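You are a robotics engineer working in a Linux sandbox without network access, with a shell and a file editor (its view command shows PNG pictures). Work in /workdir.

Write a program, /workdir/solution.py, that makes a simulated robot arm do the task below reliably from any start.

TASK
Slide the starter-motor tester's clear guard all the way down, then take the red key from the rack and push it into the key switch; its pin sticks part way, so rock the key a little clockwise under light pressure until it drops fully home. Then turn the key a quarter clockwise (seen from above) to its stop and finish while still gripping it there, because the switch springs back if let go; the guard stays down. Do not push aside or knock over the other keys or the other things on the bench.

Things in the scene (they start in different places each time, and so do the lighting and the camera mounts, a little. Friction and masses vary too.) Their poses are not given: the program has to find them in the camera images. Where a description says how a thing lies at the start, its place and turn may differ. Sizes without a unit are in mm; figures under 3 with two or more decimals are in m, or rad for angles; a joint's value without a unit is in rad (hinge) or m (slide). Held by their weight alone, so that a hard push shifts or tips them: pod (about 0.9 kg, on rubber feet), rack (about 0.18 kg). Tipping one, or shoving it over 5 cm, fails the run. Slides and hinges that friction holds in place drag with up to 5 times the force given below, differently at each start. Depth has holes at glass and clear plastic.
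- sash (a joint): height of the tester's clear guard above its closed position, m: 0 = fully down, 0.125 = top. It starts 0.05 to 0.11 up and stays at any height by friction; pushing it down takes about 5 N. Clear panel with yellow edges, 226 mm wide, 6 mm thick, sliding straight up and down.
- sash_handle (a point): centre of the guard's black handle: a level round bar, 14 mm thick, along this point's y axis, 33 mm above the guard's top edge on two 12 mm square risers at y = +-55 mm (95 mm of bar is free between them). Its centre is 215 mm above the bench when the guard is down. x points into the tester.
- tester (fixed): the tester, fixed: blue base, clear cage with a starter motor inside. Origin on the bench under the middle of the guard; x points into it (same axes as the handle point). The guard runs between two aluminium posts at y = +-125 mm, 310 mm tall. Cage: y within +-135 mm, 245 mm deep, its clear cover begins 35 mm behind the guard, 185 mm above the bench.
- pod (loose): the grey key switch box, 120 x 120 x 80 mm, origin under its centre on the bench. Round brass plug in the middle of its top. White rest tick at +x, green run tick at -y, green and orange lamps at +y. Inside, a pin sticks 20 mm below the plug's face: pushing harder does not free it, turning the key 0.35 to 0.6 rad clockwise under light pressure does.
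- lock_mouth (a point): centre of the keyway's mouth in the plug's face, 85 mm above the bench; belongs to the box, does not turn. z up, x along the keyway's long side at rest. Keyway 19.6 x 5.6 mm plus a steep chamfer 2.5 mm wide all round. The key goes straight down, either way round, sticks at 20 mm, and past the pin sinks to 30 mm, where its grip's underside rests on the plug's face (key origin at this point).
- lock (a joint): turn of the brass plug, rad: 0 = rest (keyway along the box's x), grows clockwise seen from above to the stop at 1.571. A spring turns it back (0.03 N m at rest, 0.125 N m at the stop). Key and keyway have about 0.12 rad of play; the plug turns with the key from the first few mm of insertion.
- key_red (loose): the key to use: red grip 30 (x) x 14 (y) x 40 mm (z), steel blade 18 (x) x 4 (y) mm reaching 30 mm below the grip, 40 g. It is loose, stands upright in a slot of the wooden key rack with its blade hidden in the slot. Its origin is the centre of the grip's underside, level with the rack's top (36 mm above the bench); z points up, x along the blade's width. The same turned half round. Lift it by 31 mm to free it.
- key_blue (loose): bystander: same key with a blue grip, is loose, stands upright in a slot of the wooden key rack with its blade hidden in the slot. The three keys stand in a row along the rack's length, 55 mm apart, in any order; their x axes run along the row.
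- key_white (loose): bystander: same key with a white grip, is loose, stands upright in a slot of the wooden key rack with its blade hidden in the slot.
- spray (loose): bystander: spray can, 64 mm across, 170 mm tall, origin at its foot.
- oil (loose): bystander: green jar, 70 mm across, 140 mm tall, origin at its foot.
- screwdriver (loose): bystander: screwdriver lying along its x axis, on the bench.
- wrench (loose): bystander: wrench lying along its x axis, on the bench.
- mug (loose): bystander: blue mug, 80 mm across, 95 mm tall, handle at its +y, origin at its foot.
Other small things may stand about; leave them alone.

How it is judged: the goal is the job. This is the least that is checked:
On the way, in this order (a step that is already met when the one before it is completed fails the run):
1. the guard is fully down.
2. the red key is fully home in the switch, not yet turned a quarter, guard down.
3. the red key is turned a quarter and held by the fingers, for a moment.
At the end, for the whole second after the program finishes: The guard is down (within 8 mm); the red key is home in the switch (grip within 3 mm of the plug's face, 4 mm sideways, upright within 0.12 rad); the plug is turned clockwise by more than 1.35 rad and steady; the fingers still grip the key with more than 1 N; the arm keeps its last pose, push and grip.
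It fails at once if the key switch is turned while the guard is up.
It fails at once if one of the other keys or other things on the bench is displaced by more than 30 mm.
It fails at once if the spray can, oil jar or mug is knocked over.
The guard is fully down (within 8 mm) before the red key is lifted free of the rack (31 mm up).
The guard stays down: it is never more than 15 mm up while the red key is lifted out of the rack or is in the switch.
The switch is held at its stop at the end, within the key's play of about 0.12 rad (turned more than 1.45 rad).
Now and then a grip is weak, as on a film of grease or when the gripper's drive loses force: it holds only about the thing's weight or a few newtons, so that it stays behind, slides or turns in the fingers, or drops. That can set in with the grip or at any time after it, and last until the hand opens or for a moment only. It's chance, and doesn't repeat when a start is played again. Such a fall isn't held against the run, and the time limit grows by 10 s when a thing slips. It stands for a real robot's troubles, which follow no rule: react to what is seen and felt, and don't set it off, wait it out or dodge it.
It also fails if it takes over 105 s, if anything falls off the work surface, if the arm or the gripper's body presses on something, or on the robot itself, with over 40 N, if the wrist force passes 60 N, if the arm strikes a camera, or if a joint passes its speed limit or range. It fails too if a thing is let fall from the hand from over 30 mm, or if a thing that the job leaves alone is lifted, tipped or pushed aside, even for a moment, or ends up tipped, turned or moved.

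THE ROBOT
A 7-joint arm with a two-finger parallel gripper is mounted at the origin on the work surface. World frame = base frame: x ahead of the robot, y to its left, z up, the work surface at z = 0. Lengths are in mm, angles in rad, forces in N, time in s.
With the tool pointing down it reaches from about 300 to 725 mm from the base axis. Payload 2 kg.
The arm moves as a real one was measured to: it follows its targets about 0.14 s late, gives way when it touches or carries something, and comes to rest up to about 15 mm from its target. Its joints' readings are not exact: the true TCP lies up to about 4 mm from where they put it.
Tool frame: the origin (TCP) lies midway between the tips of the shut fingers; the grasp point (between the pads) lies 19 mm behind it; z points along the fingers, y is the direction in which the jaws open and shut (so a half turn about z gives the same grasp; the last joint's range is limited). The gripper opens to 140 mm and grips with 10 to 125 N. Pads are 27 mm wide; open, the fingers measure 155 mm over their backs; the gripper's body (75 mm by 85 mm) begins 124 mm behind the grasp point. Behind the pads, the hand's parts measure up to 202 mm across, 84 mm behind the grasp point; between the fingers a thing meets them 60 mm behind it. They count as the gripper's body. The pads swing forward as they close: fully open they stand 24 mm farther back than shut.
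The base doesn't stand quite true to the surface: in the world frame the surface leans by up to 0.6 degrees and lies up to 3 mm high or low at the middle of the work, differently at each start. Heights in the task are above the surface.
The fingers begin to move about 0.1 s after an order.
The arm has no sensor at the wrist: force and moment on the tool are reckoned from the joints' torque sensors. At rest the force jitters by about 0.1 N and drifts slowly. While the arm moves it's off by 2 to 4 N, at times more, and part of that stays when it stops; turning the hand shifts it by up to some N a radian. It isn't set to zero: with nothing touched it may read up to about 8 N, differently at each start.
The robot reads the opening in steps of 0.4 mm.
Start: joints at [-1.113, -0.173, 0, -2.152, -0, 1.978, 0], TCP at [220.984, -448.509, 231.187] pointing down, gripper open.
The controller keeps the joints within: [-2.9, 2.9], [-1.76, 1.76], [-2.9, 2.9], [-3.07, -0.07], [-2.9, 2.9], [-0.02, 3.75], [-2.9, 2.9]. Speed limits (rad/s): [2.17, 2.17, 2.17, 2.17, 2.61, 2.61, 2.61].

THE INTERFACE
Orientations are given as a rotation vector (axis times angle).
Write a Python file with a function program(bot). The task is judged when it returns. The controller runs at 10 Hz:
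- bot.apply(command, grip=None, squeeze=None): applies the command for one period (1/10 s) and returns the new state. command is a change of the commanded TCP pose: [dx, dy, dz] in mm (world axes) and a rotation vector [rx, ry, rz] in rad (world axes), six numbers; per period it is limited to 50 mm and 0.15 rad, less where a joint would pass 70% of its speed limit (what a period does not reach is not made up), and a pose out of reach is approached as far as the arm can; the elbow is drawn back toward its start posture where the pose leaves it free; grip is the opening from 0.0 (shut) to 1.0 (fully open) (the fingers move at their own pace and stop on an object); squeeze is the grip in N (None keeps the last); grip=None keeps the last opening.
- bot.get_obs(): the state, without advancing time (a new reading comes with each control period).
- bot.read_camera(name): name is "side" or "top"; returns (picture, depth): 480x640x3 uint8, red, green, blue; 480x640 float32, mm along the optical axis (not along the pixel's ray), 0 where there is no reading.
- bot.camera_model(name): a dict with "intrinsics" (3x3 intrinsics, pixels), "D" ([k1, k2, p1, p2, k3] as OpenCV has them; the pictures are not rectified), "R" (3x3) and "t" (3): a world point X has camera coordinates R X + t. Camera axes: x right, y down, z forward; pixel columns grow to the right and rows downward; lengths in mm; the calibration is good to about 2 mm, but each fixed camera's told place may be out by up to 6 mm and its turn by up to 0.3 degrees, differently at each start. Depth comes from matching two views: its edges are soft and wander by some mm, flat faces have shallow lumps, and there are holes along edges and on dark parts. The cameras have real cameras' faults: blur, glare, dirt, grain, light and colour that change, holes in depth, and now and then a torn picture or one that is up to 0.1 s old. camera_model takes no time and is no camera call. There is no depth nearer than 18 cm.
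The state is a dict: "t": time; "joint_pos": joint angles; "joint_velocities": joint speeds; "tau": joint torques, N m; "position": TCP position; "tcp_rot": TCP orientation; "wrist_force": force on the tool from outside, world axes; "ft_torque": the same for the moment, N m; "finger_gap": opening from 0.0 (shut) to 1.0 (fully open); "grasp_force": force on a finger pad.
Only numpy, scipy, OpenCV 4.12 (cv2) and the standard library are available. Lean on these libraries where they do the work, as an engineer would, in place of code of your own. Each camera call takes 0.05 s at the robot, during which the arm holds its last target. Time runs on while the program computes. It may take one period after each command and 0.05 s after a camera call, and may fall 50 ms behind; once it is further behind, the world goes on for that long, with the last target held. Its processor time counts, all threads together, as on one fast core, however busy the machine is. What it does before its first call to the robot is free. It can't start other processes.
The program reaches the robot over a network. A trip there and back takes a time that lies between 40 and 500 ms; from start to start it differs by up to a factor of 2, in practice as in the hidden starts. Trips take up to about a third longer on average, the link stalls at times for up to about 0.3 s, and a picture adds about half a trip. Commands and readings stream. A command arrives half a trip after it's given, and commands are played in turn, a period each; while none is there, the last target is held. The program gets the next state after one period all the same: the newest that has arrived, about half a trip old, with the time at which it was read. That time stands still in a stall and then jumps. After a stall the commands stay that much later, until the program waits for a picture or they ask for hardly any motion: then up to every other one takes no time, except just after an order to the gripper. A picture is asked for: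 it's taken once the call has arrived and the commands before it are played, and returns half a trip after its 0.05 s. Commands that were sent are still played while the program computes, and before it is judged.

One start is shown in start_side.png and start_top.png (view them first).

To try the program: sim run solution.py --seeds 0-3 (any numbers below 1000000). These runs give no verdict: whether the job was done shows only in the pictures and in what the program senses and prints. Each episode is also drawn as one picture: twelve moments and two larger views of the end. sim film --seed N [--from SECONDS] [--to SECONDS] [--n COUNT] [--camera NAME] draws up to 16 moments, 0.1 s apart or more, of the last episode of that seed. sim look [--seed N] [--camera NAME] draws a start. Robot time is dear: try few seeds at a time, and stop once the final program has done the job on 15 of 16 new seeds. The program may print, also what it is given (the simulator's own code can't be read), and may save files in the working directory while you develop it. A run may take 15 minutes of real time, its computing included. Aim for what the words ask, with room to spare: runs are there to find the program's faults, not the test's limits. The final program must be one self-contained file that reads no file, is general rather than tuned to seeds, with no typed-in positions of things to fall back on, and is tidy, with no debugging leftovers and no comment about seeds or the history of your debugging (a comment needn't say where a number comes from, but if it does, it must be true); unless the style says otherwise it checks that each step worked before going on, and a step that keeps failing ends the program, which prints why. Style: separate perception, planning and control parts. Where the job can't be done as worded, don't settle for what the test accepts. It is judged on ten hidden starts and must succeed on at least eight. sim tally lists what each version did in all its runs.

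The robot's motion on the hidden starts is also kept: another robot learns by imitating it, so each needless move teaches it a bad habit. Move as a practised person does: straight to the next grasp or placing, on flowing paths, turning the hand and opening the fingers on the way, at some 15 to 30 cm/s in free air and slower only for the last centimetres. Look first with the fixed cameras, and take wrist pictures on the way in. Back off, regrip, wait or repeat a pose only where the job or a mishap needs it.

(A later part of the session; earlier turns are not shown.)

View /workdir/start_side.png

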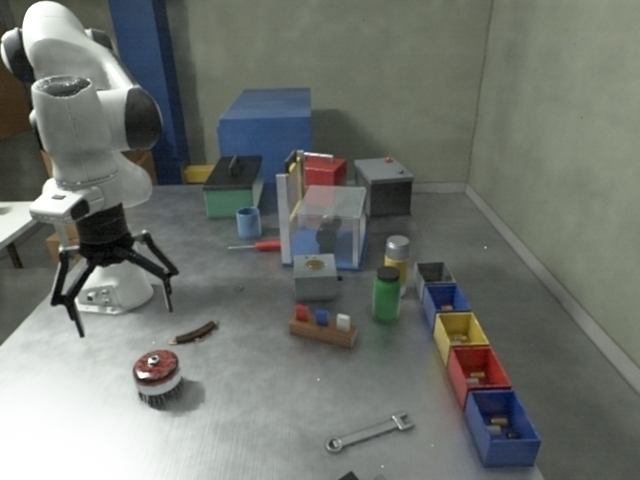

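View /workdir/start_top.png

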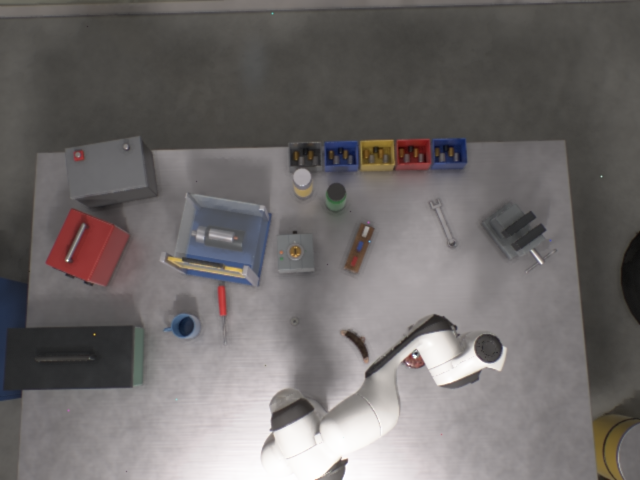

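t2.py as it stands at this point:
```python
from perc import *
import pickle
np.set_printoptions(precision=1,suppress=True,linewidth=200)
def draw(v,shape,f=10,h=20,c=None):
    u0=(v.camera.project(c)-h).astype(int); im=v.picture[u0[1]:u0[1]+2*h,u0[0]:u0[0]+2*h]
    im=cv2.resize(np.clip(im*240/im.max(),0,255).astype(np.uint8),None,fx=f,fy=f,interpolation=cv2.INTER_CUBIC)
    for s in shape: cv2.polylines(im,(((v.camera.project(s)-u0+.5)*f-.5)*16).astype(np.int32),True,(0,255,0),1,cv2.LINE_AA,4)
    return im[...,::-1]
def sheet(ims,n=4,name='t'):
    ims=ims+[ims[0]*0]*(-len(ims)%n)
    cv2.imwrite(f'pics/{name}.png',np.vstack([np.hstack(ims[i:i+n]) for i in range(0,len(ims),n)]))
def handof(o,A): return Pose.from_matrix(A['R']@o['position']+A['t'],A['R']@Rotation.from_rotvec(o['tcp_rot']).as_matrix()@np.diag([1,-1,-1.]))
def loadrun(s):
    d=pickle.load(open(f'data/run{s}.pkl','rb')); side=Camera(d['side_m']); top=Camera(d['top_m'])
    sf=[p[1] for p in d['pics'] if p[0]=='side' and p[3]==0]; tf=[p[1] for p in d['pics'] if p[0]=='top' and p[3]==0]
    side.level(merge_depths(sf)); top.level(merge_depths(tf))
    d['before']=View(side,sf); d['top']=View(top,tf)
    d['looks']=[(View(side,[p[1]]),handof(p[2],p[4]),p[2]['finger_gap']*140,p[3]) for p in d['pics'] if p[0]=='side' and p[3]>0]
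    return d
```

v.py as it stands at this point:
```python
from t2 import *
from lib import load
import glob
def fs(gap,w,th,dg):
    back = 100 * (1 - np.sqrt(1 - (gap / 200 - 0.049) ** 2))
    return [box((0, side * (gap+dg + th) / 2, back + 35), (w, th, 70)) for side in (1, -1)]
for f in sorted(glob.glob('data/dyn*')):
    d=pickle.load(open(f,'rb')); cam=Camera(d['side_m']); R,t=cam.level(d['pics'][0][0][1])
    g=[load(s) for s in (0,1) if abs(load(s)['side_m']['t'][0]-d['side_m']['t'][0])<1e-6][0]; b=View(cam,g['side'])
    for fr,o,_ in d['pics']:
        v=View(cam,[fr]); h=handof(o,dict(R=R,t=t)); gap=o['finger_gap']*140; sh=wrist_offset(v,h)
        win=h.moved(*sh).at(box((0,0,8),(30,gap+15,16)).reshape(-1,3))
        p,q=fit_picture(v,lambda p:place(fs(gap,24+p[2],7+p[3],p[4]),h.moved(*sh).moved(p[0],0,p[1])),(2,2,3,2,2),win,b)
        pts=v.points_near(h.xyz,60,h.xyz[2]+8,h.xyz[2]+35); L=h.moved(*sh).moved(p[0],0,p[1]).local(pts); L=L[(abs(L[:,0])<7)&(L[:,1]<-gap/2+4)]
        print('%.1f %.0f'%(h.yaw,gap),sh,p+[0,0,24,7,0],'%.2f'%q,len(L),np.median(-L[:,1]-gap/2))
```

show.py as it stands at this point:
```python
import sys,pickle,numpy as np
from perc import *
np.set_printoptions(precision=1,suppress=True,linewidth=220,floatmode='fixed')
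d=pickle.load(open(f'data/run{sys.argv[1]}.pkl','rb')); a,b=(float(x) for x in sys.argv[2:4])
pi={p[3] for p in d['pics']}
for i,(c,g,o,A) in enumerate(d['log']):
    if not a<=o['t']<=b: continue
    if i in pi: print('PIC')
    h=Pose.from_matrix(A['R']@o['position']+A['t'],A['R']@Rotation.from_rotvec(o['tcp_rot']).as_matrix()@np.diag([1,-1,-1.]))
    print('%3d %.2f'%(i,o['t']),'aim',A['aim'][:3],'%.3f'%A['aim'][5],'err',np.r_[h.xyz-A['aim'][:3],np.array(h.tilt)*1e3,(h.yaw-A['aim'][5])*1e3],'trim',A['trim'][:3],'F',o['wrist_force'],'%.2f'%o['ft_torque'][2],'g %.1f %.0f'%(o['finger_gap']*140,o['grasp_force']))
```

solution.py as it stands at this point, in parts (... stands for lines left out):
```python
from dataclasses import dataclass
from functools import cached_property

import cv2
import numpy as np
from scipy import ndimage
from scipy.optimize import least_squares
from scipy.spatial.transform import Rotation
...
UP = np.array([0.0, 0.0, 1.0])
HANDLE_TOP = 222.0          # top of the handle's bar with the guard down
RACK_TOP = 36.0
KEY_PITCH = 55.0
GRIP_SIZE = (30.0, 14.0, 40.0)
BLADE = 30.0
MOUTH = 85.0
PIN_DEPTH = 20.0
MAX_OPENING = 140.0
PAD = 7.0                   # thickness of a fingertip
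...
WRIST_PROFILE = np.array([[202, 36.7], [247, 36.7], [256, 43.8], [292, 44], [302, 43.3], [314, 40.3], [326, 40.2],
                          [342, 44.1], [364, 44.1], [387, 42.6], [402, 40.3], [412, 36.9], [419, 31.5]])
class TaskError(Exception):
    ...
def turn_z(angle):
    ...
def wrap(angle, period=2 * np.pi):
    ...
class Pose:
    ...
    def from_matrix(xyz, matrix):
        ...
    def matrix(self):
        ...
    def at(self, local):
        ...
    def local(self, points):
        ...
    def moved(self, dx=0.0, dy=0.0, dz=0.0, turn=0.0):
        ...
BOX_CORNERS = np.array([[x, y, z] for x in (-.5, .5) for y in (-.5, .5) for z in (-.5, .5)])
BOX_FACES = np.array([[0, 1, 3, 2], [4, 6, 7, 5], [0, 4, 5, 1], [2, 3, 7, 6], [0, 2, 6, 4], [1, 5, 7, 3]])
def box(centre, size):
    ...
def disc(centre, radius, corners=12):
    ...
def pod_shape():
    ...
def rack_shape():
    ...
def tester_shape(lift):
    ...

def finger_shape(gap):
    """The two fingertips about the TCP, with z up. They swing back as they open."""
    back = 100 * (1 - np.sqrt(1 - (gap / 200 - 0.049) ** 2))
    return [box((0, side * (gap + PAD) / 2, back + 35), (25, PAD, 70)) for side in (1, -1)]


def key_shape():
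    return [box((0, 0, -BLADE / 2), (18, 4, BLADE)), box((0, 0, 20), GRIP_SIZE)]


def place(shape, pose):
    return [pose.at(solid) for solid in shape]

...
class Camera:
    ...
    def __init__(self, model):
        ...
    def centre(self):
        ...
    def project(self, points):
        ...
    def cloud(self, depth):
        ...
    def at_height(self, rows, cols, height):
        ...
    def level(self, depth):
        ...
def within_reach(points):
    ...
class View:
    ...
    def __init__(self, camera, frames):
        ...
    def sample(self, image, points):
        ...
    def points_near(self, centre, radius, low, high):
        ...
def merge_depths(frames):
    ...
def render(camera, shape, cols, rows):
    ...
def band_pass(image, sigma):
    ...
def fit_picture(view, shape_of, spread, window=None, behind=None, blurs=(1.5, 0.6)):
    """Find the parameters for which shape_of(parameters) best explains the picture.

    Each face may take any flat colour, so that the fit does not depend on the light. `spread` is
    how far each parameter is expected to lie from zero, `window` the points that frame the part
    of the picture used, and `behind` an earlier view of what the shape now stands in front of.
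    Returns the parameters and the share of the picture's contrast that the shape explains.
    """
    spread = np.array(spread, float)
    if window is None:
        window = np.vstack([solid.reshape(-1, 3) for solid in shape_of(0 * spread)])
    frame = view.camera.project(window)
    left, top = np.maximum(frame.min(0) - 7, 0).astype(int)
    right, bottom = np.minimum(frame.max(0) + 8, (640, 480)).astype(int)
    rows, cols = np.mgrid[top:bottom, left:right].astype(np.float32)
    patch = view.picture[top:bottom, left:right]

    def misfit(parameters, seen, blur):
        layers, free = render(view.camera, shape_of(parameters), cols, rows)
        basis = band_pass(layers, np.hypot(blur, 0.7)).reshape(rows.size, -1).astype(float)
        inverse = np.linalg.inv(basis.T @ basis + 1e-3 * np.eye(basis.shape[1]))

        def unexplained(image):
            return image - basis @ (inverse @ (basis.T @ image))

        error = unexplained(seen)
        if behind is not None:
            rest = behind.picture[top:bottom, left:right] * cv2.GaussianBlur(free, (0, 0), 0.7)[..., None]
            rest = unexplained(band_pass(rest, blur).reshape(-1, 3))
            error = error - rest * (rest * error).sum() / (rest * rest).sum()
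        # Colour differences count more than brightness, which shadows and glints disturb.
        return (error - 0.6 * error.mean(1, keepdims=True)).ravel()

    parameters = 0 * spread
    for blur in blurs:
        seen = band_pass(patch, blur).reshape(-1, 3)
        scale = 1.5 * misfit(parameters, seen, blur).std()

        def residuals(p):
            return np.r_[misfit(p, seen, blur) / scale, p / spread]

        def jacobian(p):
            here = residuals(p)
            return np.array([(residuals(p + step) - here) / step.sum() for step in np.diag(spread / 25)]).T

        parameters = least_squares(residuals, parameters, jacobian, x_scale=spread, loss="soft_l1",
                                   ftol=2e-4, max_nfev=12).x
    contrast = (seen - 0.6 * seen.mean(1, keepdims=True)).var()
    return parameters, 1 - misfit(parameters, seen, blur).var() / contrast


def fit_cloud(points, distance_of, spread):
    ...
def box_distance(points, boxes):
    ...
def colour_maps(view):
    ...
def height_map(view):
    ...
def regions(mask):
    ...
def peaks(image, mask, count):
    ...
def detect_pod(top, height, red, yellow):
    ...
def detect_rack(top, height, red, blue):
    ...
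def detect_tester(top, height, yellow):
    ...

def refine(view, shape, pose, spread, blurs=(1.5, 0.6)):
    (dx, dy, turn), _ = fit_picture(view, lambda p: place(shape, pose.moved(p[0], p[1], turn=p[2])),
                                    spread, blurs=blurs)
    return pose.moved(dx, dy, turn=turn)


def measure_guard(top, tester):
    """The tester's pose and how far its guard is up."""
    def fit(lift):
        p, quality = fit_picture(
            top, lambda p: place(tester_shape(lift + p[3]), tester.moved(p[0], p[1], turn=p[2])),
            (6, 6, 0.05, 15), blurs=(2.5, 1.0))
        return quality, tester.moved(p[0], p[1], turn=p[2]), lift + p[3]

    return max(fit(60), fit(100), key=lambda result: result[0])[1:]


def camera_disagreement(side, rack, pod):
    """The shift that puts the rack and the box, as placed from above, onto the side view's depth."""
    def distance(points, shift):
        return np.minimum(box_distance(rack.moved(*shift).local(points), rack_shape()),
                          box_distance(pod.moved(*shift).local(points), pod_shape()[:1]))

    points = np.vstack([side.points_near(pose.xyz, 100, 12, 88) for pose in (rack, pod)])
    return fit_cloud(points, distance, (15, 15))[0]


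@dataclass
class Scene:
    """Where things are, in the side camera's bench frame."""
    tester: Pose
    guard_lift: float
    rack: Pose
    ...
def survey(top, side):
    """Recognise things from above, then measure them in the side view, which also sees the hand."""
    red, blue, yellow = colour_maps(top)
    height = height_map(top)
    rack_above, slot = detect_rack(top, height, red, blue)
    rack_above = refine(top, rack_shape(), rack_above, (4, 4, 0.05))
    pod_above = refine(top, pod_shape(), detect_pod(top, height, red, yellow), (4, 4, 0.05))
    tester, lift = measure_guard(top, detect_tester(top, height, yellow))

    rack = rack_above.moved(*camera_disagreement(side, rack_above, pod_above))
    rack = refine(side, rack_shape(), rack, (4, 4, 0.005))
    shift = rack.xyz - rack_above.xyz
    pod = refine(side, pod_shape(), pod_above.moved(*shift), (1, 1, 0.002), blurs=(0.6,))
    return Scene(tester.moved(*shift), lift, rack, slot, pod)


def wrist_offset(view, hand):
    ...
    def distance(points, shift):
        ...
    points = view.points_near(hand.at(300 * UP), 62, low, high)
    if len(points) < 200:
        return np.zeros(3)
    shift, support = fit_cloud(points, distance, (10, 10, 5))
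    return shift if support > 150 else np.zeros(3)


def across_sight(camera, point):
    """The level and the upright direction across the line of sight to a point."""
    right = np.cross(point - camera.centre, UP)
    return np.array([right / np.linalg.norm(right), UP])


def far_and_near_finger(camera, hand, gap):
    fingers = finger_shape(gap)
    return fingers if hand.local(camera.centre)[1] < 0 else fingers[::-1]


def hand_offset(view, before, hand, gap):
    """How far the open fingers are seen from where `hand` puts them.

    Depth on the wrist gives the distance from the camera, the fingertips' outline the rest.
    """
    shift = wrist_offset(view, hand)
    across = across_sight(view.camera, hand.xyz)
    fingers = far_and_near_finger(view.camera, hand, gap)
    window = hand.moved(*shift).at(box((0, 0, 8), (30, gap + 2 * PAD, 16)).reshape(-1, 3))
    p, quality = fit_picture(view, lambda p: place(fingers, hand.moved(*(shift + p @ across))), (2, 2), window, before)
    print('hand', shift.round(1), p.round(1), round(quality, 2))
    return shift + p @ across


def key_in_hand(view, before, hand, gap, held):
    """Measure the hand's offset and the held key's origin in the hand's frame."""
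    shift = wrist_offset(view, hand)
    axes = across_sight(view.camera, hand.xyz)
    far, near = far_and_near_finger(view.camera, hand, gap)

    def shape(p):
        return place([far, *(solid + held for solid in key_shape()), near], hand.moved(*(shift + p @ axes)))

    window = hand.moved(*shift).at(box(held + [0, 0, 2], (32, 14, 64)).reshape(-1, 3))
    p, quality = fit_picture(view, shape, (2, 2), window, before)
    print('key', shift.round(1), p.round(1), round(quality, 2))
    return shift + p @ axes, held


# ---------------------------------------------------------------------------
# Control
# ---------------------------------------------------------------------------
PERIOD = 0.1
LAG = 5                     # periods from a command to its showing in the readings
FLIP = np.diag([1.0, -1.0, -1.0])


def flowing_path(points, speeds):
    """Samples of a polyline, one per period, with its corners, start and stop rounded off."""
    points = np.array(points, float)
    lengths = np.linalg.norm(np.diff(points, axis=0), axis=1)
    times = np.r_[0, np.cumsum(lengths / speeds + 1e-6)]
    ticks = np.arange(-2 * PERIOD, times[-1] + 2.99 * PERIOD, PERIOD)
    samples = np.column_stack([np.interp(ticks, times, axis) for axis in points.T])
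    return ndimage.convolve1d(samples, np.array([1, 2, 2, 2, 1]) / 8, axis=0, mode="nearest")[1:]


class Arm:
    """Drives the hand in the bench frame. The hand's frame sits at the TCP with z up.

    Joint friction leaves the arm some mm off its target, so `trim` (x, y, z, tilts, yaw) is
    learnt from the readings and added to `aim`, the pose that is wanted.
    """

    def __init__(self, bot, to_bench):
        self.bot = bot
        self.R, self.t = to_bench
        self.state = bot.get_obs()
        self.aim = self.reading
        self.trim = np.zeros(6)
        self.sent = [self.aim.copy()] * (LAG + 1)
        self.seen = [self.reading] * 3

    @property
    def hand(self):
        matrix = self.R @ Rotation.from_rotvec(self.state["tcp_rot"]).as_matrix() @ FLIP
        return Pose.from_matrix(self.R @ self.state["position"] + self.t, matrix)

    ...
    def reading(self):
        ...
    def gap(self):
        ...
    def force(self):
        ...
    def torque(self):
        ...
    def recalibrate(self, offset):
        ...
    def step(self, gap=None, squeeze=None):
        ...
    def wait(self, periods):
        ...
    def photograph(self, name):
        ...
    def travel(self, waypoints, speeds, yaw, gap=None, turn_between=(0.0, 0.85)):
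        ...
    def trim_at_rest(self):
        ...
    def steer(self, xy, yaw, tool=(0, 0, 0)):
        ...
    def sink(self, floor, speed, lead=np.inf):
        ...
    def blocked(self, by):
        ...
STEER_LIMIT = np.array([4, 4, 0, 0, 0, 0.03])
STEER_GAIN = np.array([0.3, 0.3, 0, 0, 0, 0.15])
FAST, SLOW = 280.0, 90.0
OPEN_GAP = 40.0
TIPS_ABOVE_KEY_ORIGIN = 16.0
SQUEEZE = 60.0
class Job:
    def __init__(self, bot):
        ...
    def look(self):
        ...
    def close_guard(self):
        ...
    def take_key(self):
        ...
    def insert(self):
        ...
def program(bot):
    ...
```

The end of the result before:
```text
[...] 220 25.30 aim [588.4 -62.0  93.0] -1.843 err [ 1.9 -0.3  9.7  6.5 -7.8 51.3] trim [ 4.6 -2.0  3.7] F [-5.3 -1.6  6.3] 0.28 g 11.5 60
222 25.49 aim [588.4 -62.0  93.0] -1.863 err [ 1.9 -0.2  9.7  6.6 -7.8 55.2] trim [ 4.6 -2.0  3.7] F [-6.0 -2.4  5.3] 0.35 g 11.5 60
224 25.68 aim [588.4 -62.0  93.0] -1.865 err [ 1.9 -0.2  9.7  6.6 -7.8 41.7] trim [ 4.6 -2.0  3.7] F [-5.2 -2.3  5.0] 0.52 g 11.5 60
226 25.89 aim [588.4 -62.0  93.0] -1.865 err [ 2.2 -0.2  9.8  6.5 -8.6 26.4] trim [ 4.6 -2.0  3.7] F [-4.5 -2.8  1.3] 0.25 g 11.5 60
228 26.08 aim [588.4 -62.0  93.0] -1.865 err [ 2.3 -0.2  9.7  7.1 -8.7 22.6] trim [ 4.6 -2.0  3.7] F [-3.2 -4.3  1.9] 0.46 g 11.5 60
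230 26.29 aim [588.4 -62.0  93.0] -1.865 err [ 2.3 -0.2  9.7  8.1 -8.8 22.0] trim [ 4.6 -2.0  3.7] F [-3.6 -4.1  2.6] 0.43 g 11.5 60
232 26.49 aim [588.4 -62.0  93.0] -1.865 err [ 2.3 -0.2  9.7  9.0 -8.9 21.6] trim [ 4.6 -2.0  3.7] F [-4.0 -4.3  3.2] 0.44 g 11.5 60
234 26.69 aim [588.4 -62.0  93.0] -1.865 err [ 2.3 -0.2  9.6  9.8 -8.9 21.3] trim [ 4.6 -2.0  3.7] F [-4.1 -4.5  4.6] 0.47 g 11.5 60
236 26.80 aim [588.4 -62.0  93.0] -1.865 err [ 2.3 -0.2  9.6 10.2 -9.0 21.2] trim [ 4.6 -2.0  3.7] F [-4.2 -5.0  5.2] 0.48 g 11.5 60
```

```bash
cd /workdir; cat > v.py <<'E'
from t2 import *
import sys
for s in sys.argv[1:]:
    d=pickle.load(open(f'data/run{s}.pkl','rb')); print(s)
    L=d['log']; i0=[p[3] for p in d['pics'] if p[3]>0][1]; y0=L[i0+20][3]['aim'][5]
    print(' '.join('%.3f:%.2f'%(y0-handof(o,A).yaw,o['tau'][6]) for c,g,o,A in L[i0+20:]))
E
python3 v.py 1 2 3
cat > v2.py <<'E'
from t2 import *
ims=[]
for s in (1,2,3):
    d=loadrun(s)
    for v,h,g,_ in d['looks']: ims.append(draw(v,[],10,25,h.xyz))
sheet(ims,3)
E
python3 v2.py
```

View /workdir/pics/t.png

```text
1
-0.003:0.46 -0.003:0.46 -0.003:0.34 -0.003:0.34 -0.003:0.32 -0.004:0.35 -0.004:0.33 -0.004:0.33 0.002:0.62 0.039:0.63 0.089:0.62 0.140:0.60 0.201:0.46 0.258:0.53 0.279:0.52 0.307:0.45 0.324:0.47 0.337:0.45 0.359:0.43 0.370:0.53 0.386:0.56 0.403:0.52 0.417:0.59 0.430:0.59 0.453:0.86 0.524:0.49 0.611:0.59 0.698:0.56 0.795:0.52 0.902:0.49 1.010:0.46 1.101:0.50 1.201:0.61 1.301:0.51 1.400:0.46 1.472:0.36 1.552:0.42 1.594:0.37 1.619:0.43 1.632:0.37 1.646:0.46 1.657:0.57 1.668:0.51 1.678:0.45 1.689:0.63 1.698:0.59 1.708:0.63 1.717:0.65 1.727:0.68 1.734:0.68 1.743:0.77 1.747:0.83 1.758:0.90 1.767:0.82 1.774:0.64 1.776:0.80 1.777:0.83 1.778:0.79 1.778:0.83 1.778:0.83 1.778:0.84 1.779:0.85 1.779:0.84 1.779:0.86 1.779:0.88
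2
-0.001:0.38 -0.001:0.32 -0.001:0.36 -0.001:0.43 -0.001:0.40 -0.001:0.46 -0.001:0.38 -0.001:0.41 -0.001:0.46 -0.001:0.47 -0.000:0.61 0.026:0.43 0.052:0.38 0.109:0.41 0.149:0.44 0.206:0.45 0.259:0.53 0.304:0.43 0.354:0.56 0.408:0.44 0.454:0.55 0.503:0.50 0.553:0.40 0.590:0.54 0.652:0.52 0.697:0.40 0.732:0.52 0.760:0.62 0.767:0.53 0.770:0.49 0.772:0.51 0.772:0.51 0.773:0.56 0.773:0.57 0.773:0.58 0.773:0.61 0.773:0.63 0.773:0.62 0.773:0.66 0.773:0.65 0.773:0.64 0.774:0.65 0.774:0.64 0.774:0.61 0.774:0.63 0.774:0.62 0.774:0.63 0.774:0.64 0.774:0.66 0.774:0.66 0.779:0.92 0.830:0.76 0.911:0.53 0.925:0.66 1.083:0.81 1.180:0.42 1.252:0.84 1.345:0.74 1.441:0.56 1.494:0.67 1.541:0.67 1.573:0.62 1.591:0.72 1.606:0.81 1.618:0.81 1.627:0.77 1.639:0.66 1.647:0.81 1.659:0.70 1.667:0.60 1.677:0.63 1.689:0.77 1.697:0.71 1.709:0.75 1.718:0.81 1.726:0.83 1.734:0.85 1.740:0.82 1.743:0.80 1.744:0.82 1.744:0.83 1.745:0.85 1.745:0.83 1.745:0.86 1.745:0.88 1.745:0.86 1.745:0.86 1.745:0.88 1.745:0.90 1.745:0.90 1.745:0.87
3
0.001:0.30 0.001:0.30 0.001:0.28 0.001:0.26 0.002:0.33 0.002:0.37 0.001:0.40 0.001:0.40 0.001:0.39 0.001:0.38 0.005:0.58 0.039:0.45 0.074:0.37 0.128:0.47 0.172:0.41 0.218:0.45 0.259:0.50 0.321:0.48 0.375:0.44 0.425:0.47 0.471:0.52 0.508:0.48 0.571:0.47 0.620:0.54 0.670:0.45 0.710:0.48 0.751:0.42 0.766:0.56 0.771:0.54 0.773:0.55 0.774:0.55 0.774:0.56 0.774:0.55 0.774:0.55 0.774:0.54 0.774:0.55 0.774:0.56 0.774:0.56 0.774:0.56 0.774:0.57 0.774:0.57 0.774:0.57 0.774:0.58 0.774:0.57 0.774:0.58 0.774:0.56 0.774:0.58 0.774:0.56 0.774:0.58 0.774:0.56 0.781:0.79 0.836:0.64 0.934:0.61 1.020:0.55 1.125:0.54 1.208:0.52 1.315:0.66 1.404:0.48 1.491:0.51 1.546:0.53 1.576:0.58 1.594:0.58 1.607:0.60 1.617:0.65 1.628:0.61 1.638:0.69 1.649:0.65 1.659:0.64 1.669:0.60 1.675:0.59 1.688:0.59 1.698:0.64 1.707:0.70 1.715:0.78 1.725:0.83 1.730:0.86 1.738:0.85 1.742:0.80 1.744:0.82 1.744:0.83 1.745:0.83 1.745:0.84 1.745:0.84 1.745:0.82 1.745:0.84 1.745:0.84 1.745:0.85 1.745:0.84 1.745:0.84 1.745:0.84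 1.745:0.83
```

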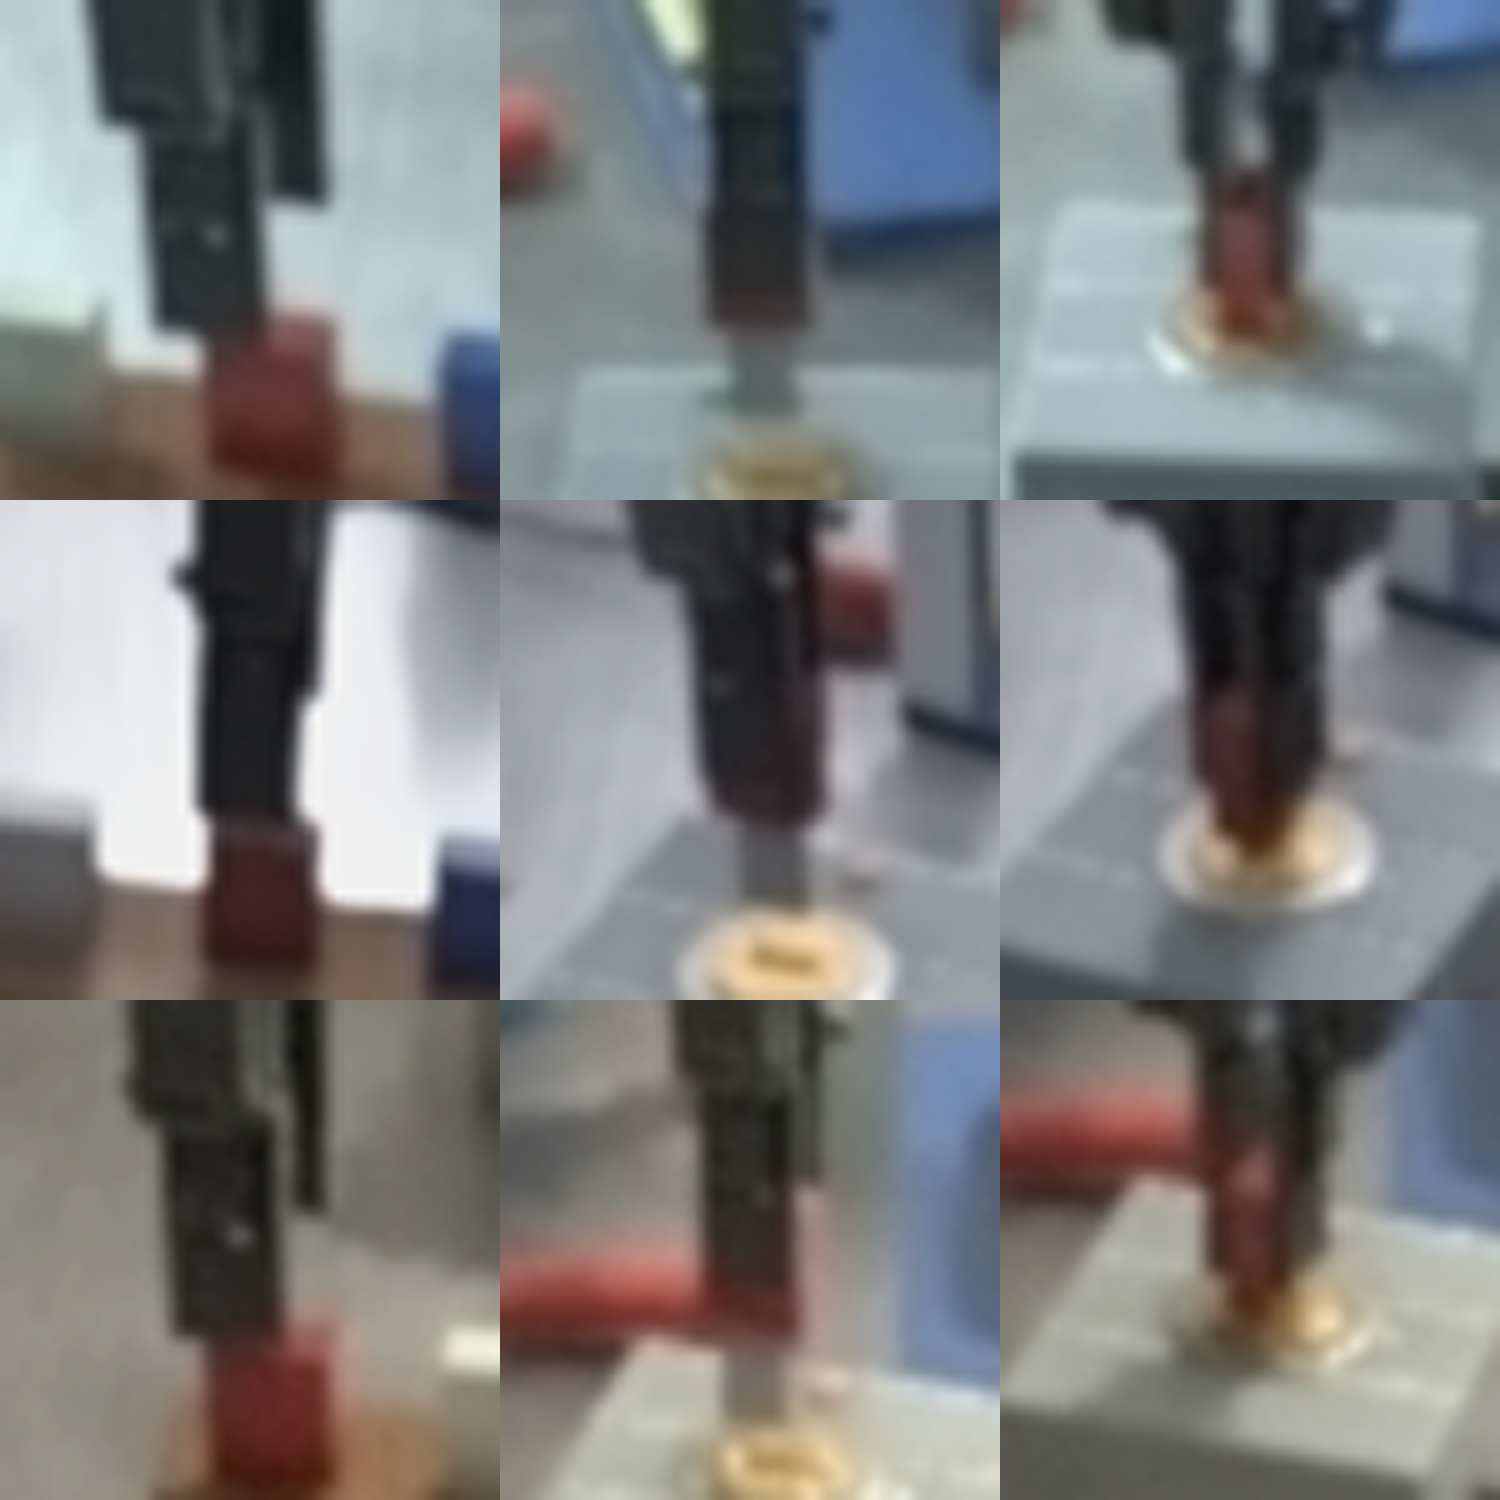

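```bash
cd /workdir; python3 show.py 2 5.3 8.7 | cut -c1-170; python3 show.py 3 14.6 17.4 | cut -c1-170
```

```text
 26 5.33 aim [499.3 153.0 345.0] -0.546 err [ -52.3 -110.5   -6.5  -15.3  -17.5  -86.4] trim [0.0 0.0 0.0] F [-0.5 -1.1 -4.9] -0.00 g 0.0 0
 27 5.44 aim [508.5 173.0 345.0] -0.535 err [ -51.2 -103.1   -4.7   -4.9  -17.6  -73.3] trim [0.0 0.0 0.0] F [-0.7  0.8 -5.6] -0.06 g 0.0 0
 28 5.54 aim [517.5 192.4 344.6] -0.528 err [-51.7 -99.3  -3.5  -0.2 -15.6 -59.7] trim [0.0 0.0 0.0] F [-0.5 -1.0 -3.2] 0.05 g 0.0 0
 29 5.65 aim [524.9 208.6 342.4] -0.524 err [-50.5 -93.4  -0.9   0.8 -12.8 -43.6] trim [0.0 0.0 0.0] F [ 0.4 -0.4 -4.5] 0.05 g 0.0 0
 30 5.75 aim [530.1 219.8 337.1] -0.523 err [-47.3 -85.6   4.4   0.6 -10.9 -28.5] trim [0.0 0.0 0.0] F [-1.6 -0.3 -5.7] -0.09 g 0.0 0
 31 5.85 aim [533.0 226.0 329.2] -0.523 err [-41.2 -72.9  12.2   0.2 -10.4 -15.3] trim [0.0 0.0 0.0] F [ 0.6  0.2 -4.7] 0.03 g 0.0 0
 32 5.95 aim [533.8 227.9 320.6] -0.523 err [-32.6 -55.7  20.7   0.2 -11.4  -4.8] trim [0.0 0.0 0.0] F [ 1.4 -0.0 -5.8] 0.11 g 0.0 0
 33 6.05 aim [533.8 227.9 313.8] -0.523 err [-23.5 -37.1  26.5   1.4 -12.1   2.9] trim [0.0 0.0 0.0] F [-1.1  0.3 -3.6] -0.07 g 0.0 0
 34 6.14 aim [533.8 227.9 310.1] -0.523 err [-16.6 -22.3  27.6   3.6  -9.9   7.3] trim [0.0 0.0 0.0] F [ 2.0  0.2 -4.4] 0.15 g 0.0 0
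 35 6.22 aim [533.8 227.9 309.0] -0.523 err [-12.6 -11.9  24.3   5.0  -3.8   9.8] trim [0.0 0.0 0.0] F [ 1.3  0.6 -3.9] 0.06 g 0.0 0
 36 6.35 aim [533.8 227.9 299.0] -0.523 err [-8.8 -3.5 25.1  5.4  5.8 11.6] trim [0.0 0.0 0.0] F [-5.5 -4.2  0.1] 0.02 g 0.0 3
 37 6.44 aim [533.8 227.9 289.0] -0.523 err [-8.9 -3.7 32.1  3.6 11.3 10.6] trim [0.0 0.0 0.0] F [-5.2 -1.4  3.4] -0.06 g 0.0 4
 38 6.52 aim [533.8 227.9 279.0] -0.523 err [-8.9 -3.6 42.0  3.5 11.5 10.7] trim [0.0 0.0 0.0] F [-6.6 -2.4  3.1] -0.11 g 0.0 4
 39 6.63 aim [533.8 227.9 269.0] -0.523 err [-8.9 -3.6 51.9  3.4 11.6 10.6] trim [0.0 0.0 0.0] F [-6.8 -1.9  3.6] -0.11 g 0.0 4
 40 6.75 aim [533.8 227.9 260.9] -0.523 err [-8.9 -3.7 58.5  3.0 11.9 10.5] trim [0.0 0.0 0.0] F [-3.8 -1.5  4.8] 0.05 g 0.0 4
 41 6.81 aim [533.8 227.9 259.4] -0.523 err [-8.9 -3.7 57.2  2.8 12.3 10.5] trim [0.0 0.0 0.0] F [-3.8 -2.1  6.3] 0.09 g 0.0 4
 42 6.95 aim [533.8 227.9 256.6] -0.523 err [-9.0 -3.7 47.9  2.1 13.4 10.4] trim [0.0 0.0 0.0] F [-5.2 -1.1  6.0] -0.04 g 0.0 4
 43 7.02 aim [533.8 227.9 246.6] -0.523 err [-9.0 -3.7 50.9  1.9 14.0 10.3] trim [0.0 0.0 0.0] F [-5.2 -3.3  4.7] 0.07 g 0.0 4
 44 7.15 aim [533.8 227.9 237.5] -0.523 err [-9.1 -3.7 46.1  1.9 15.5 10.1] trim [0.0 0.0 0.0] F [-3.8 -1.4  4.4] 0.04 g 0.0 4
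 45 7.25 aim [533.8 227.9 227.5] -0.523 err [-9.1 -3.7 48.3  2.1 16.9  9.9] trim [0.0 0.0 0.0] F [-5.9 -1.9  3.8] -0.08 g 0.0 4
 46 7.35 aim [533.8 227.9 217.5] -0.523 err [-9.1 -3.7 54.0  2.2 17.5  9.8] trim [0.0 0.0 0.0] F [-4.7  0.4  3.0] -0.11 g 0.0 4
 47 7.40 aim [533.8 227.9 211.5] -0.523 err [-9.1 -3.7 58.3  2.2 17.2  9.8] trim [0.0 0.0 0.0] F [-4.4 -0.1  4.6] -0.05 g 0.0 4
 48 7.53 aim [533.8 227.9 209.7] -0.523 err [-9.2 -3.7 52.6  2.5 16.0  9.7] trim [0.0 0.0 0.0] F [-4.3 -3.8  4.5] 0.13 g 0.0 4
 49 7.64 aim [533.8 227.9 207.2] -0.523 err [-9.2 -3.7 45.9  3.1 15.7  9.5] trim [0.0 0.0 0.0] F [-5.6 -2.1  4.1] -0.05 g 0.0 4
 50 7.73 aim [533.8 227.9 204.7] -0.523 err [-9.2 -3.7 39.3  3.9 16.4  9.3] trim [0.0 0.0 0.0] F [-4.8 -1.2  5.3] -0.03 g 0.0 4
 51 7.83 aim [533.8 227.9 202.2] -0.523 err [-9.3 -3.7 32.6  4.7 17.8  8.9] trim [0.0 0.0 0.0] F [-4.2 -3.1  4.9] 0.07 g 0.0 4
 52 7.95 aim [533.8 227.9 199.7] -0.523 err [-9.3 -3.7 25.7  5.2 20.1  8.7] trim [0.0 0.0 0.0] F [-5.1 -3.5  4.4] 0.02 g 0.0 4
 53 8.03 aim [533.8 227.9 197.2] -0.523 err [-9.3 -3.7 24.8  5.3 21.1  8.6] trim [0.0 0.0 0.0] F [-3.3 -1.8  2.8] 0.05 g 0.0 4
 54 8.15 aim [533.8 227.9 194.7] -0.523 err [-9.3 -3.7 25.7  5.2 20.8  8.6] trim [0.0 0.0 0.0] F [-6.1 -2.8  9.4] -0.02 g 0.0 6
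 55 8.20 aim [533.8 227.9 192.2] -0.523 err [-9.3 -3.7 28.2  4.9 20.7  8.7] trim [0.0 0.0 0.0] F [-6.4 -2.7  9.8] -0.00 g 0.0 7
 56 8.35 aim [533.8 227.9 189.7] -0.523 err [-9.3 -3.7 30.6  4.4 20.7  8.8] trim [0.0 0.0 0.0] F [-7.3 -2.8 10.8] -0.02 g 0.0 7
 57 8.42 aim [533.6 227.8 193.2] -0.523 err [-9.1 -3.6 27.1  4.2 20.6  8.8] trim [0.0 0.0 0.0] F [-7.0 -3.0 12.1] 0.01 g 0.0 8
 58 8.55 aim [533.0 227.5 203.7] -0.523 err [-8.4 -3.4 16.6  3.8 20.5  8.8] trim [0.0 0.0 0.0] F [-7.5 -3.5 13.5] 0.02 g 0.0 9
 59 8.63 aim [531.9 227.1 221.1] -0.523 err [-7.4 -3.0 -0.9  3.5 20.4  8.8] trim [0.0 0.0 0.0] F [-7.9 -4.0 14.6] 0.05 g 0.0 9
120 14.60 aim [ 431.0 -264.5  135.4] -0.095 err [  2.2  -1.4 -63.6  -2.7   9.8  -1.2] trim [ 1.0 -0.4 -0.2] F [ 0.2  0.9 -1.5] 0.05 g 13.8 4
121 14.71 aim [ 433.6 -258.6  149.9] -0.096 err [  0.3  -6.9 -64.3  -0.2   8.5  -0.6] trim [ 1.0 -0.4 -0.2] F [-0.8 -0.1 -1.0] -0.01 g 13.8 4
122 14.81 aim [ 438.5 -247.7  159.7] -0.102 err [ -4.0 -17.2 -58.7   2.2   7.1   5.2] trim [ 1.0 -0.4 -0.2] F [ 1.8 -0.9 -1.3] -0.01 g 13.8 4
123 14.88 aim [ 445.7 -231.8  164.8] -0.112 err [-10.6 -32.3 -52.6   3.7   5.9  16.6] trim [ 1.0 -0.4 -0.2] F [-0.7  0.9  0.4] 0.03 g 13.8 4
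124 14.93 aim [ 454.4 -212.6  166.9] -0.126 err [-18.4 -50.2 -44.6   4.7   4.5  33.0] trim [ 1.0 -0.4 -0.2] F [-0.2  0.1 -0.6] 0.01 g 13.8 4
125 14.93 aim [ 463.5 -192.6  168.2] -0.143 err [-27.4 -70.2 -45.9   4.7   4.5  49.7] trim [ 1.0 -0.4 -0.2] F [-0.2  0.1 -0.6] 0.01 g 13.8 4
126 15.17 aim [ 472.5 -172.5  169.5] -0.161 err [-28.2 -73.2 -16.0   3.5  -2.5  71.9] trim [ 1.0 -0.4 -0.2] F [1.0 1.0 0.5] 0.05 g 13.8 4
127 15.28 aim [ 481.5 -152.5  170.8] -0.181 err [-32.6 -82.6 -11.9   1.2  -4.1  90.7] trim [ 1.0 -0.4 -0.2] F [0.3 1.1 0.1] 0.03 g 13.8 4
128 15.40 aim [ 490.6 -132.5  172.0] -0.201 err [-38.0 -94.5 -12.6   0.4  -2.7 100.9] trim [ 1.0 -0.4 -0.2] F [ 0.2 -1.9 -1.6] -0.02 g 13.8 4
129 15.47 aim [ 499.6 -112.5  173.3] -0.220 err [ -42.7 -105.4  -14.0   -0.3   -1.5  109.6] trim [ 1.0 -0.4 -0.2] F [ 0.5 -0.2 -1.9] 0.05 g 13.8 4
130 15.57 aim [508.7 -92.5 174.6] -0.238 err [ -44.3 -109.3  -15.3   -1.8   -0.8  113.5] trim [ 1.0 -0.4 -0.2] F [ 0.5 -1.4 -1.0] -0.01 g 13.8 4
131 15.68 aim [517.6 -72.6 175.9] -0.253 err [ -42.5 -104.4  -16.1   -4.0   -1.0  110.3] trim [ 1.0 -0.4 -0.2] F [ 1.4  0.6 -1.4] 0.04 g 13.8 4
132 15.79 aim [525.5 -55.3 175.7] -0.265 err [-40.3 -97.9 -14.5  -5.1  -3.8 103.3] trim [ 1.0 -0.4 -0.2] F [ 0.4 -0.1  0.6] -0.02 g 13.8 4
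133 15.90 aim [531.0 -43.0 173.1] -0.272 err [-36.7 -87.5  -9.3  -5.5  -7.7  90.8] trim [ 1.0 -0.4 -0.2] F [-1.0  0.2  0.6] -0.01 g 13.8 4
134 15.99 aim [534.3 -35.7 168.1] -0.275 err [-33.0 -76.6  -1.6  -5.9 -11.7  76.4] trim [ 1.0 -0.4 -0.2] F [ 0.6 -0.3 -1.5] -0.01 g 13.8 4
135 16.10 aim [535.4 -33.4 162.0] -0.275 err [-26.3 -58.0   8.2  -6.9 -17.0  57.9] trim [ 1.0 -0.4 -0.2] F [-0.1 -0.3  2.9] -0.01 g 13.8 4
136 16.20 aim [535.4 -33.4 157.0] -0.275 err [-19.2 -39.2  16.1  -7.6 -21.7  43.9] trim [ 1.0 -0.4 -0.2] F [0.4 1.5 0.0] 0.03 g 13.8 4
137 16.29 aim [535.4 -33.4 154.3] -0.275 err [-13.4 -24.0  19.5  -6.7 -24.3  34.4] trim [ 1.0 -0.4 -0.2] F [ 0.2  1.2 -0.3] 0.02 g 13.8 4
138 16.40 aim [535.4 -33.4 153.4] -0.275 err [ -9.5 -10.5  17.7  -3.8 -20.9  27.7] trim [ 1.0 -0.4 -0.2] F [0.8 1.1 1.1] 0.02 g 13.8 4
139 16.50 aim [535.4 -33.4 153.4] -0.275 err [ -7.8  -3.8  12.6  -0.7 -15.7  24.8] trim [ 1.0 -0.4 -0.2] F [0.1 2.1 0.3] 0.07 g 13.8 4
140 16.61 aim [535.4 -33.4 153.4] -0.275 err [ -6.4  -1.5   6.0   2.2 -12.1  23.3] trim [ 1.0 -0.4 -0.2] F [ 0.1  1.5 -0.4] 0.04 g 13.8 4
141 16.69 aim [535.4 -33.4 153.4] -0.275 err [ -5.6  -1.7   1.6   3.9 -10.0  22.2] trim [ 1.0 -0.4 -0.2] F [-0.1 -0.2 -1.0] -0.02 g 13.8 4
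PIC
142 17.35 aim [532.6 -35.0 145.5] -0.267 err [-3.1 -2.0  2.2  6.5 -7.5 12.1] trim [5.9 2.2 3.2] F [1.1 2.2 1.1] 0.09 g 13.8 4
```

```bash
cd /workdir; python3 - <<'E'
s=open('perc.py').read()
a=s.index('def measure_guard'); b=s.index('def camera_disagreement')
s=s[:a]+'''def refine_tester(top, tester):
    """The guard's height is fitted along with the pose, but is too uncertain from above to be used."""
    def shape(p, lift):
        return place(tester_shape(lift + p[3]), tester.moved(p[0], p[1], turn=p[2]))

    window = tester.at(box((0, 0, 170), (28, 264, 300)).reshape(-1, 3))
    fits = [fit_picture(top, partial(shape, lift=lift), (6, 6, 0.05, 15), window, blurs=(2.5, 1.0))
            for lift in (60, 100)]
    p, _ = min(fits, key=lambda fit: fit[1])
    return tester.moved(p[0], p[1], turn=p[2])


'''+s[b:]
s=s.replace("import cached_property","import cached_property, partial")
s=s.replace("    guard_lift: float\n","").replace("tester, lift = measure_guard(","tester = refine_tester(").replace("tester.moved(*shift), lift, rack","tester.moved(*shift), rack")
s=s.replace("return parameters, 1 - misfit(","return parameters, misfit(").replace("contrast that the shape explains.","contrast that is left unexplained.")
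s=s.replace('''def key_shape():
    return [box((0, 0, -BLADE / 2), (18, 4, BLADE)), box((0, 0, 20), GRIP_SIZE)]''','''def key_shape(blade=BLADE):
    """As much of the blade as shows, and the grip."""
    return [box((0, 0, -blade / 2), (18, 4, blade)), box((0, 0, 20), GRIP_SIZE)]''')
a=s.index('def across_sight')
s=s[:a]+'''def across_sight(camera, point):
    """The level direction across the line of sight to a point."""
    right = np.cross(point - camera.centre, UP)
    return right / np.linalg.norm(right)


def far_and_near_finger(camera, hand, gap):
    fingers = finger_shape(gap)
    return fingers if hand.local(camera.centre)[1] < 0 else fingers[::-1]


def hand_offset(view, before, hand, gap):
    """How far the open fingers are seen from where `hand` puts them.

    Depth on the wrist gives the distance from the camera, the fingertips' outline the rest.
    """
    shift = wrist_offset(view, hand)
    axes = np.array([across_sight(view.camera, hand.xyz), UP])
    fingers = far_and_near_finger(view.camera, hand, gap)
    window = hand.moved(*shift).at(box((0, 0, 8), (30, gap + 2 * PAD, 16)).reshape(-1, 3))
    p, q = fit_picture(view, lambda p: place(fingers, hand.moved(*(shift + p @ axes))), (2, 1), window, before)
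    print('hand', shift.round(1), p.round(1), round(q, 2))  #DEV
    return shift + p @ axes


def key_in_hand(view, before, hand, held):
    """Measure the hand's offset, and the carried key's pose in the hand's frame.

    `held` is where the key is thought to be; it may have slid or swung between the pads since.
    """
    shift = wrist_offset(view, hand) * [1, 1, 0]
    right = across_sight(view.camera, hand.xyz)
    far, near = far_and_near_finger(view.camera, hand, GRIP_SIZE[1])

    def key_pose(p, slid):
        return Pose(held.xyz + [p[1], 0, slid + p[2]], 0.0, (0.0, held.tilt[1] + p[3]))

    def shape(p, slid):
        return place([far, *place(key_shape(), key_pose(p, slid)), near], hand.moved(*(shift + p[0] * right)))

    window = hand.moved(*shift).at(box(held.xyz + [0, 0, -8], (34, 14, 76)).reshape(-1, 3))
    fits = {slid: fit_picture(view, partial(shape, slid=slid), (2, 1, 3, 0.02), window, before) for slid in (0, -9, -18)}
    slid = min(fits, key=lambda slid: fits[slid][1] * (1.2 if slid else 1))
    p = fits[slid][0]
    print('key', shift.round(1), slid, {k: (v[0].round(2), round(v[1], 3)) for k, v in fits.items()})  #DEV
    return shift + p[0] * right, key_pose(p, slid)


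def key_depth(view, before, hand, mouth):
    """How deep the gripped key's blade is in the switch: 0 on the plug's face, BLADE at home."""
    right = across_sight(view.camera, hand.xyz)
    far, near = far_and_near_finger(view.camera, hand, GRIP_SIZE[1])

    def shape(p, depth):
        showing = BLADE - depth - p[2]
        key = Pose(mouth + p[1] * right + showing * UP, hand.yaw)
        fingers = place([far, near], hand.moved(*(p[0] * right)))
        return [fingers[0], *place(key_shape(max(showing, 0.01)), key), fingers[1]]

    window = mouth + box((0, 0, 35), (30, 30, 70)).reshape(-1, 3)
    fits = {depth: fit_picture(view, partial(shape, depth=depth), (2, 1, 2), window, before)
            for depth in (0, PIN_DEPTH, BLADE)}
    depth = min(fits, key=lambda depth: fits[depth][1])
    print('depth', depth, {k: (v[0].round(1), round(v[1], 3)) for k, v in fits.items()})  #DEV
    return depth + fits[depth][0][2]


def key_stands_in_rack(view, before, key):
    """True if the grip's place is about as red as it was at first."""
    points = key.at([[x, 0, z] for x in (-6, 6) for z in (12, 22)])
    now, then = (v.sample(colour_maps(v)[0], points).mean() for v in (view, before))
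    print('redness', now, then)  #DEV
    return now > 0.5 * then
'''
open('perc.py','w').write(s)
E
cat > v.py <<'E'
from t2 import *
for s in (0,1,2,3):
    d=loadrun(s); b=d['before']; sc=survey(d['top'],b); print('--',s)
    v,h,g,_=d['looks'][0]; hand_offset(v,b,h,g); key_stands_in_rack(v,b,Pose(sc.rack.at([sc.red_slot*55,0,36]),sc.rack.yaw))
    v,h,g,_=d['looks'][1]; key_in_hand(v,b,h,Pose(np.array([0,0,-16.5 if s else -14.6]),0));  key_stands_in_rack(v,b,Pose(sc.rack.at([sc.red_slot*55,0,36]),sc.rack.yaw))
    v,h,g,_=d['looks'][2]; key_depth(v,b,h,sc.pod.at([0,0,85]))
E
OPENBLAS_NUM_THREADS=1 python3 v.py
```

```text
-- 0
hand [-0.4  0.8 -2. ] [-3.3  2.6] 0.22
redness 0.28580117 0.27404684
key [ 2.  -0.9 -0. ] 0 {0: (array([-2.1,  0.3,  2.4, -0. ]), np.float64(0.059)), -9: (array([-2. ,  0.3, 10.9, -0. ]), np.float64(0.059)), -18: (array([-1.7,  2.2, -6.6, -0.1]), np.float64(0.179))}
redness 0.052319877 0.27404684
depth 20.0 {0: (array([1. , 0.8, 3.2]), np.float64(0.146)), 20.0: (array([  1. ,   0.8, -16.6]), np.float64(0.146)), 30.0: (array([ 1. ,  1.5, 12.1]), np.float64(0.311))}
-- 1
hand [-0.8 -1.3 -2. ] [-1.7  2.8] 0.29
redness 0.57692075 0.6440903
key [ 1.6 -1.2  0. ] 0 {0: (array([-1.1, -0.7, -0.3,  0. ]), np.float64(0.092)), -9: (array([-1.1, -0.7,  8.6,  0. ]), np.float64(0.092)), -18: (array([-1.1, -0.7, 17.6,  0. ]), np.float64(0.092))}
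redness 0.07133618 0.6440903
depth 30.0 {0: (array([-0.3,  0.2, 14.5]), np.float64(0.508)), 20.0: (array([-0.4,  0.3, 10.7]), np.float64(0.476)), 30.0: (array([-0.4,  0.5,  0.9]), np.float64(0.476))}
-- 2
hand [-0.6  0.6  3.3] [0. 0.] 0.17
redness 0.5040879 0.53189147
key [-0.4 -0.7 -0. ] 0 {0: (array([1.3, 0.5, 1.8, 0. ]), np.float64(0.064)), -9: (array([ 1.3,  0.4, 10.8,  0. ]), np.float64(0.064)), -18: (array([ 1.2, -0.8, -5.9,  0. ]), np.float64(0.184))}
redness 0.0017606304 0.53189147
depth 30.0 {0: (array([-0.7,  1.1, 20.5]), np.float64(0.297)), 20.0: (array([-0.7,  1.1,  0.6]), np.float64(0.297)), 30.0: (array([-0.6,  1.2, -9.3]), np.float64(0.297))}
-- 3
hand [-0.9 -0.8  0.6] [-0.6 -1.9] 0.32
redness 0.6233636 0.6428275
key [-0.1 -1.3  0. ] 0 {0: (array([-0.5, -1.1, -2.6,  0. ]), np.float64(0.134)), -9: (array([-0.5, -1.1,  6.4,  0. ]), np.float64(0.134)), -18: (array([-0.5, -1.1, 15.4,  0. ]), np.float64(0.134))}
redness -0.007316124 0.6428275
depth 20.0 {0: (array([ 0.1, -5.8,  2.9]), np.float64(0.462)), 20.0: (array([0.2, 0.1, 7.5]), np.float64(0.433)), 30.0: (array([0.7, 0.2, 3.2]), np.float64(0.445))}
```

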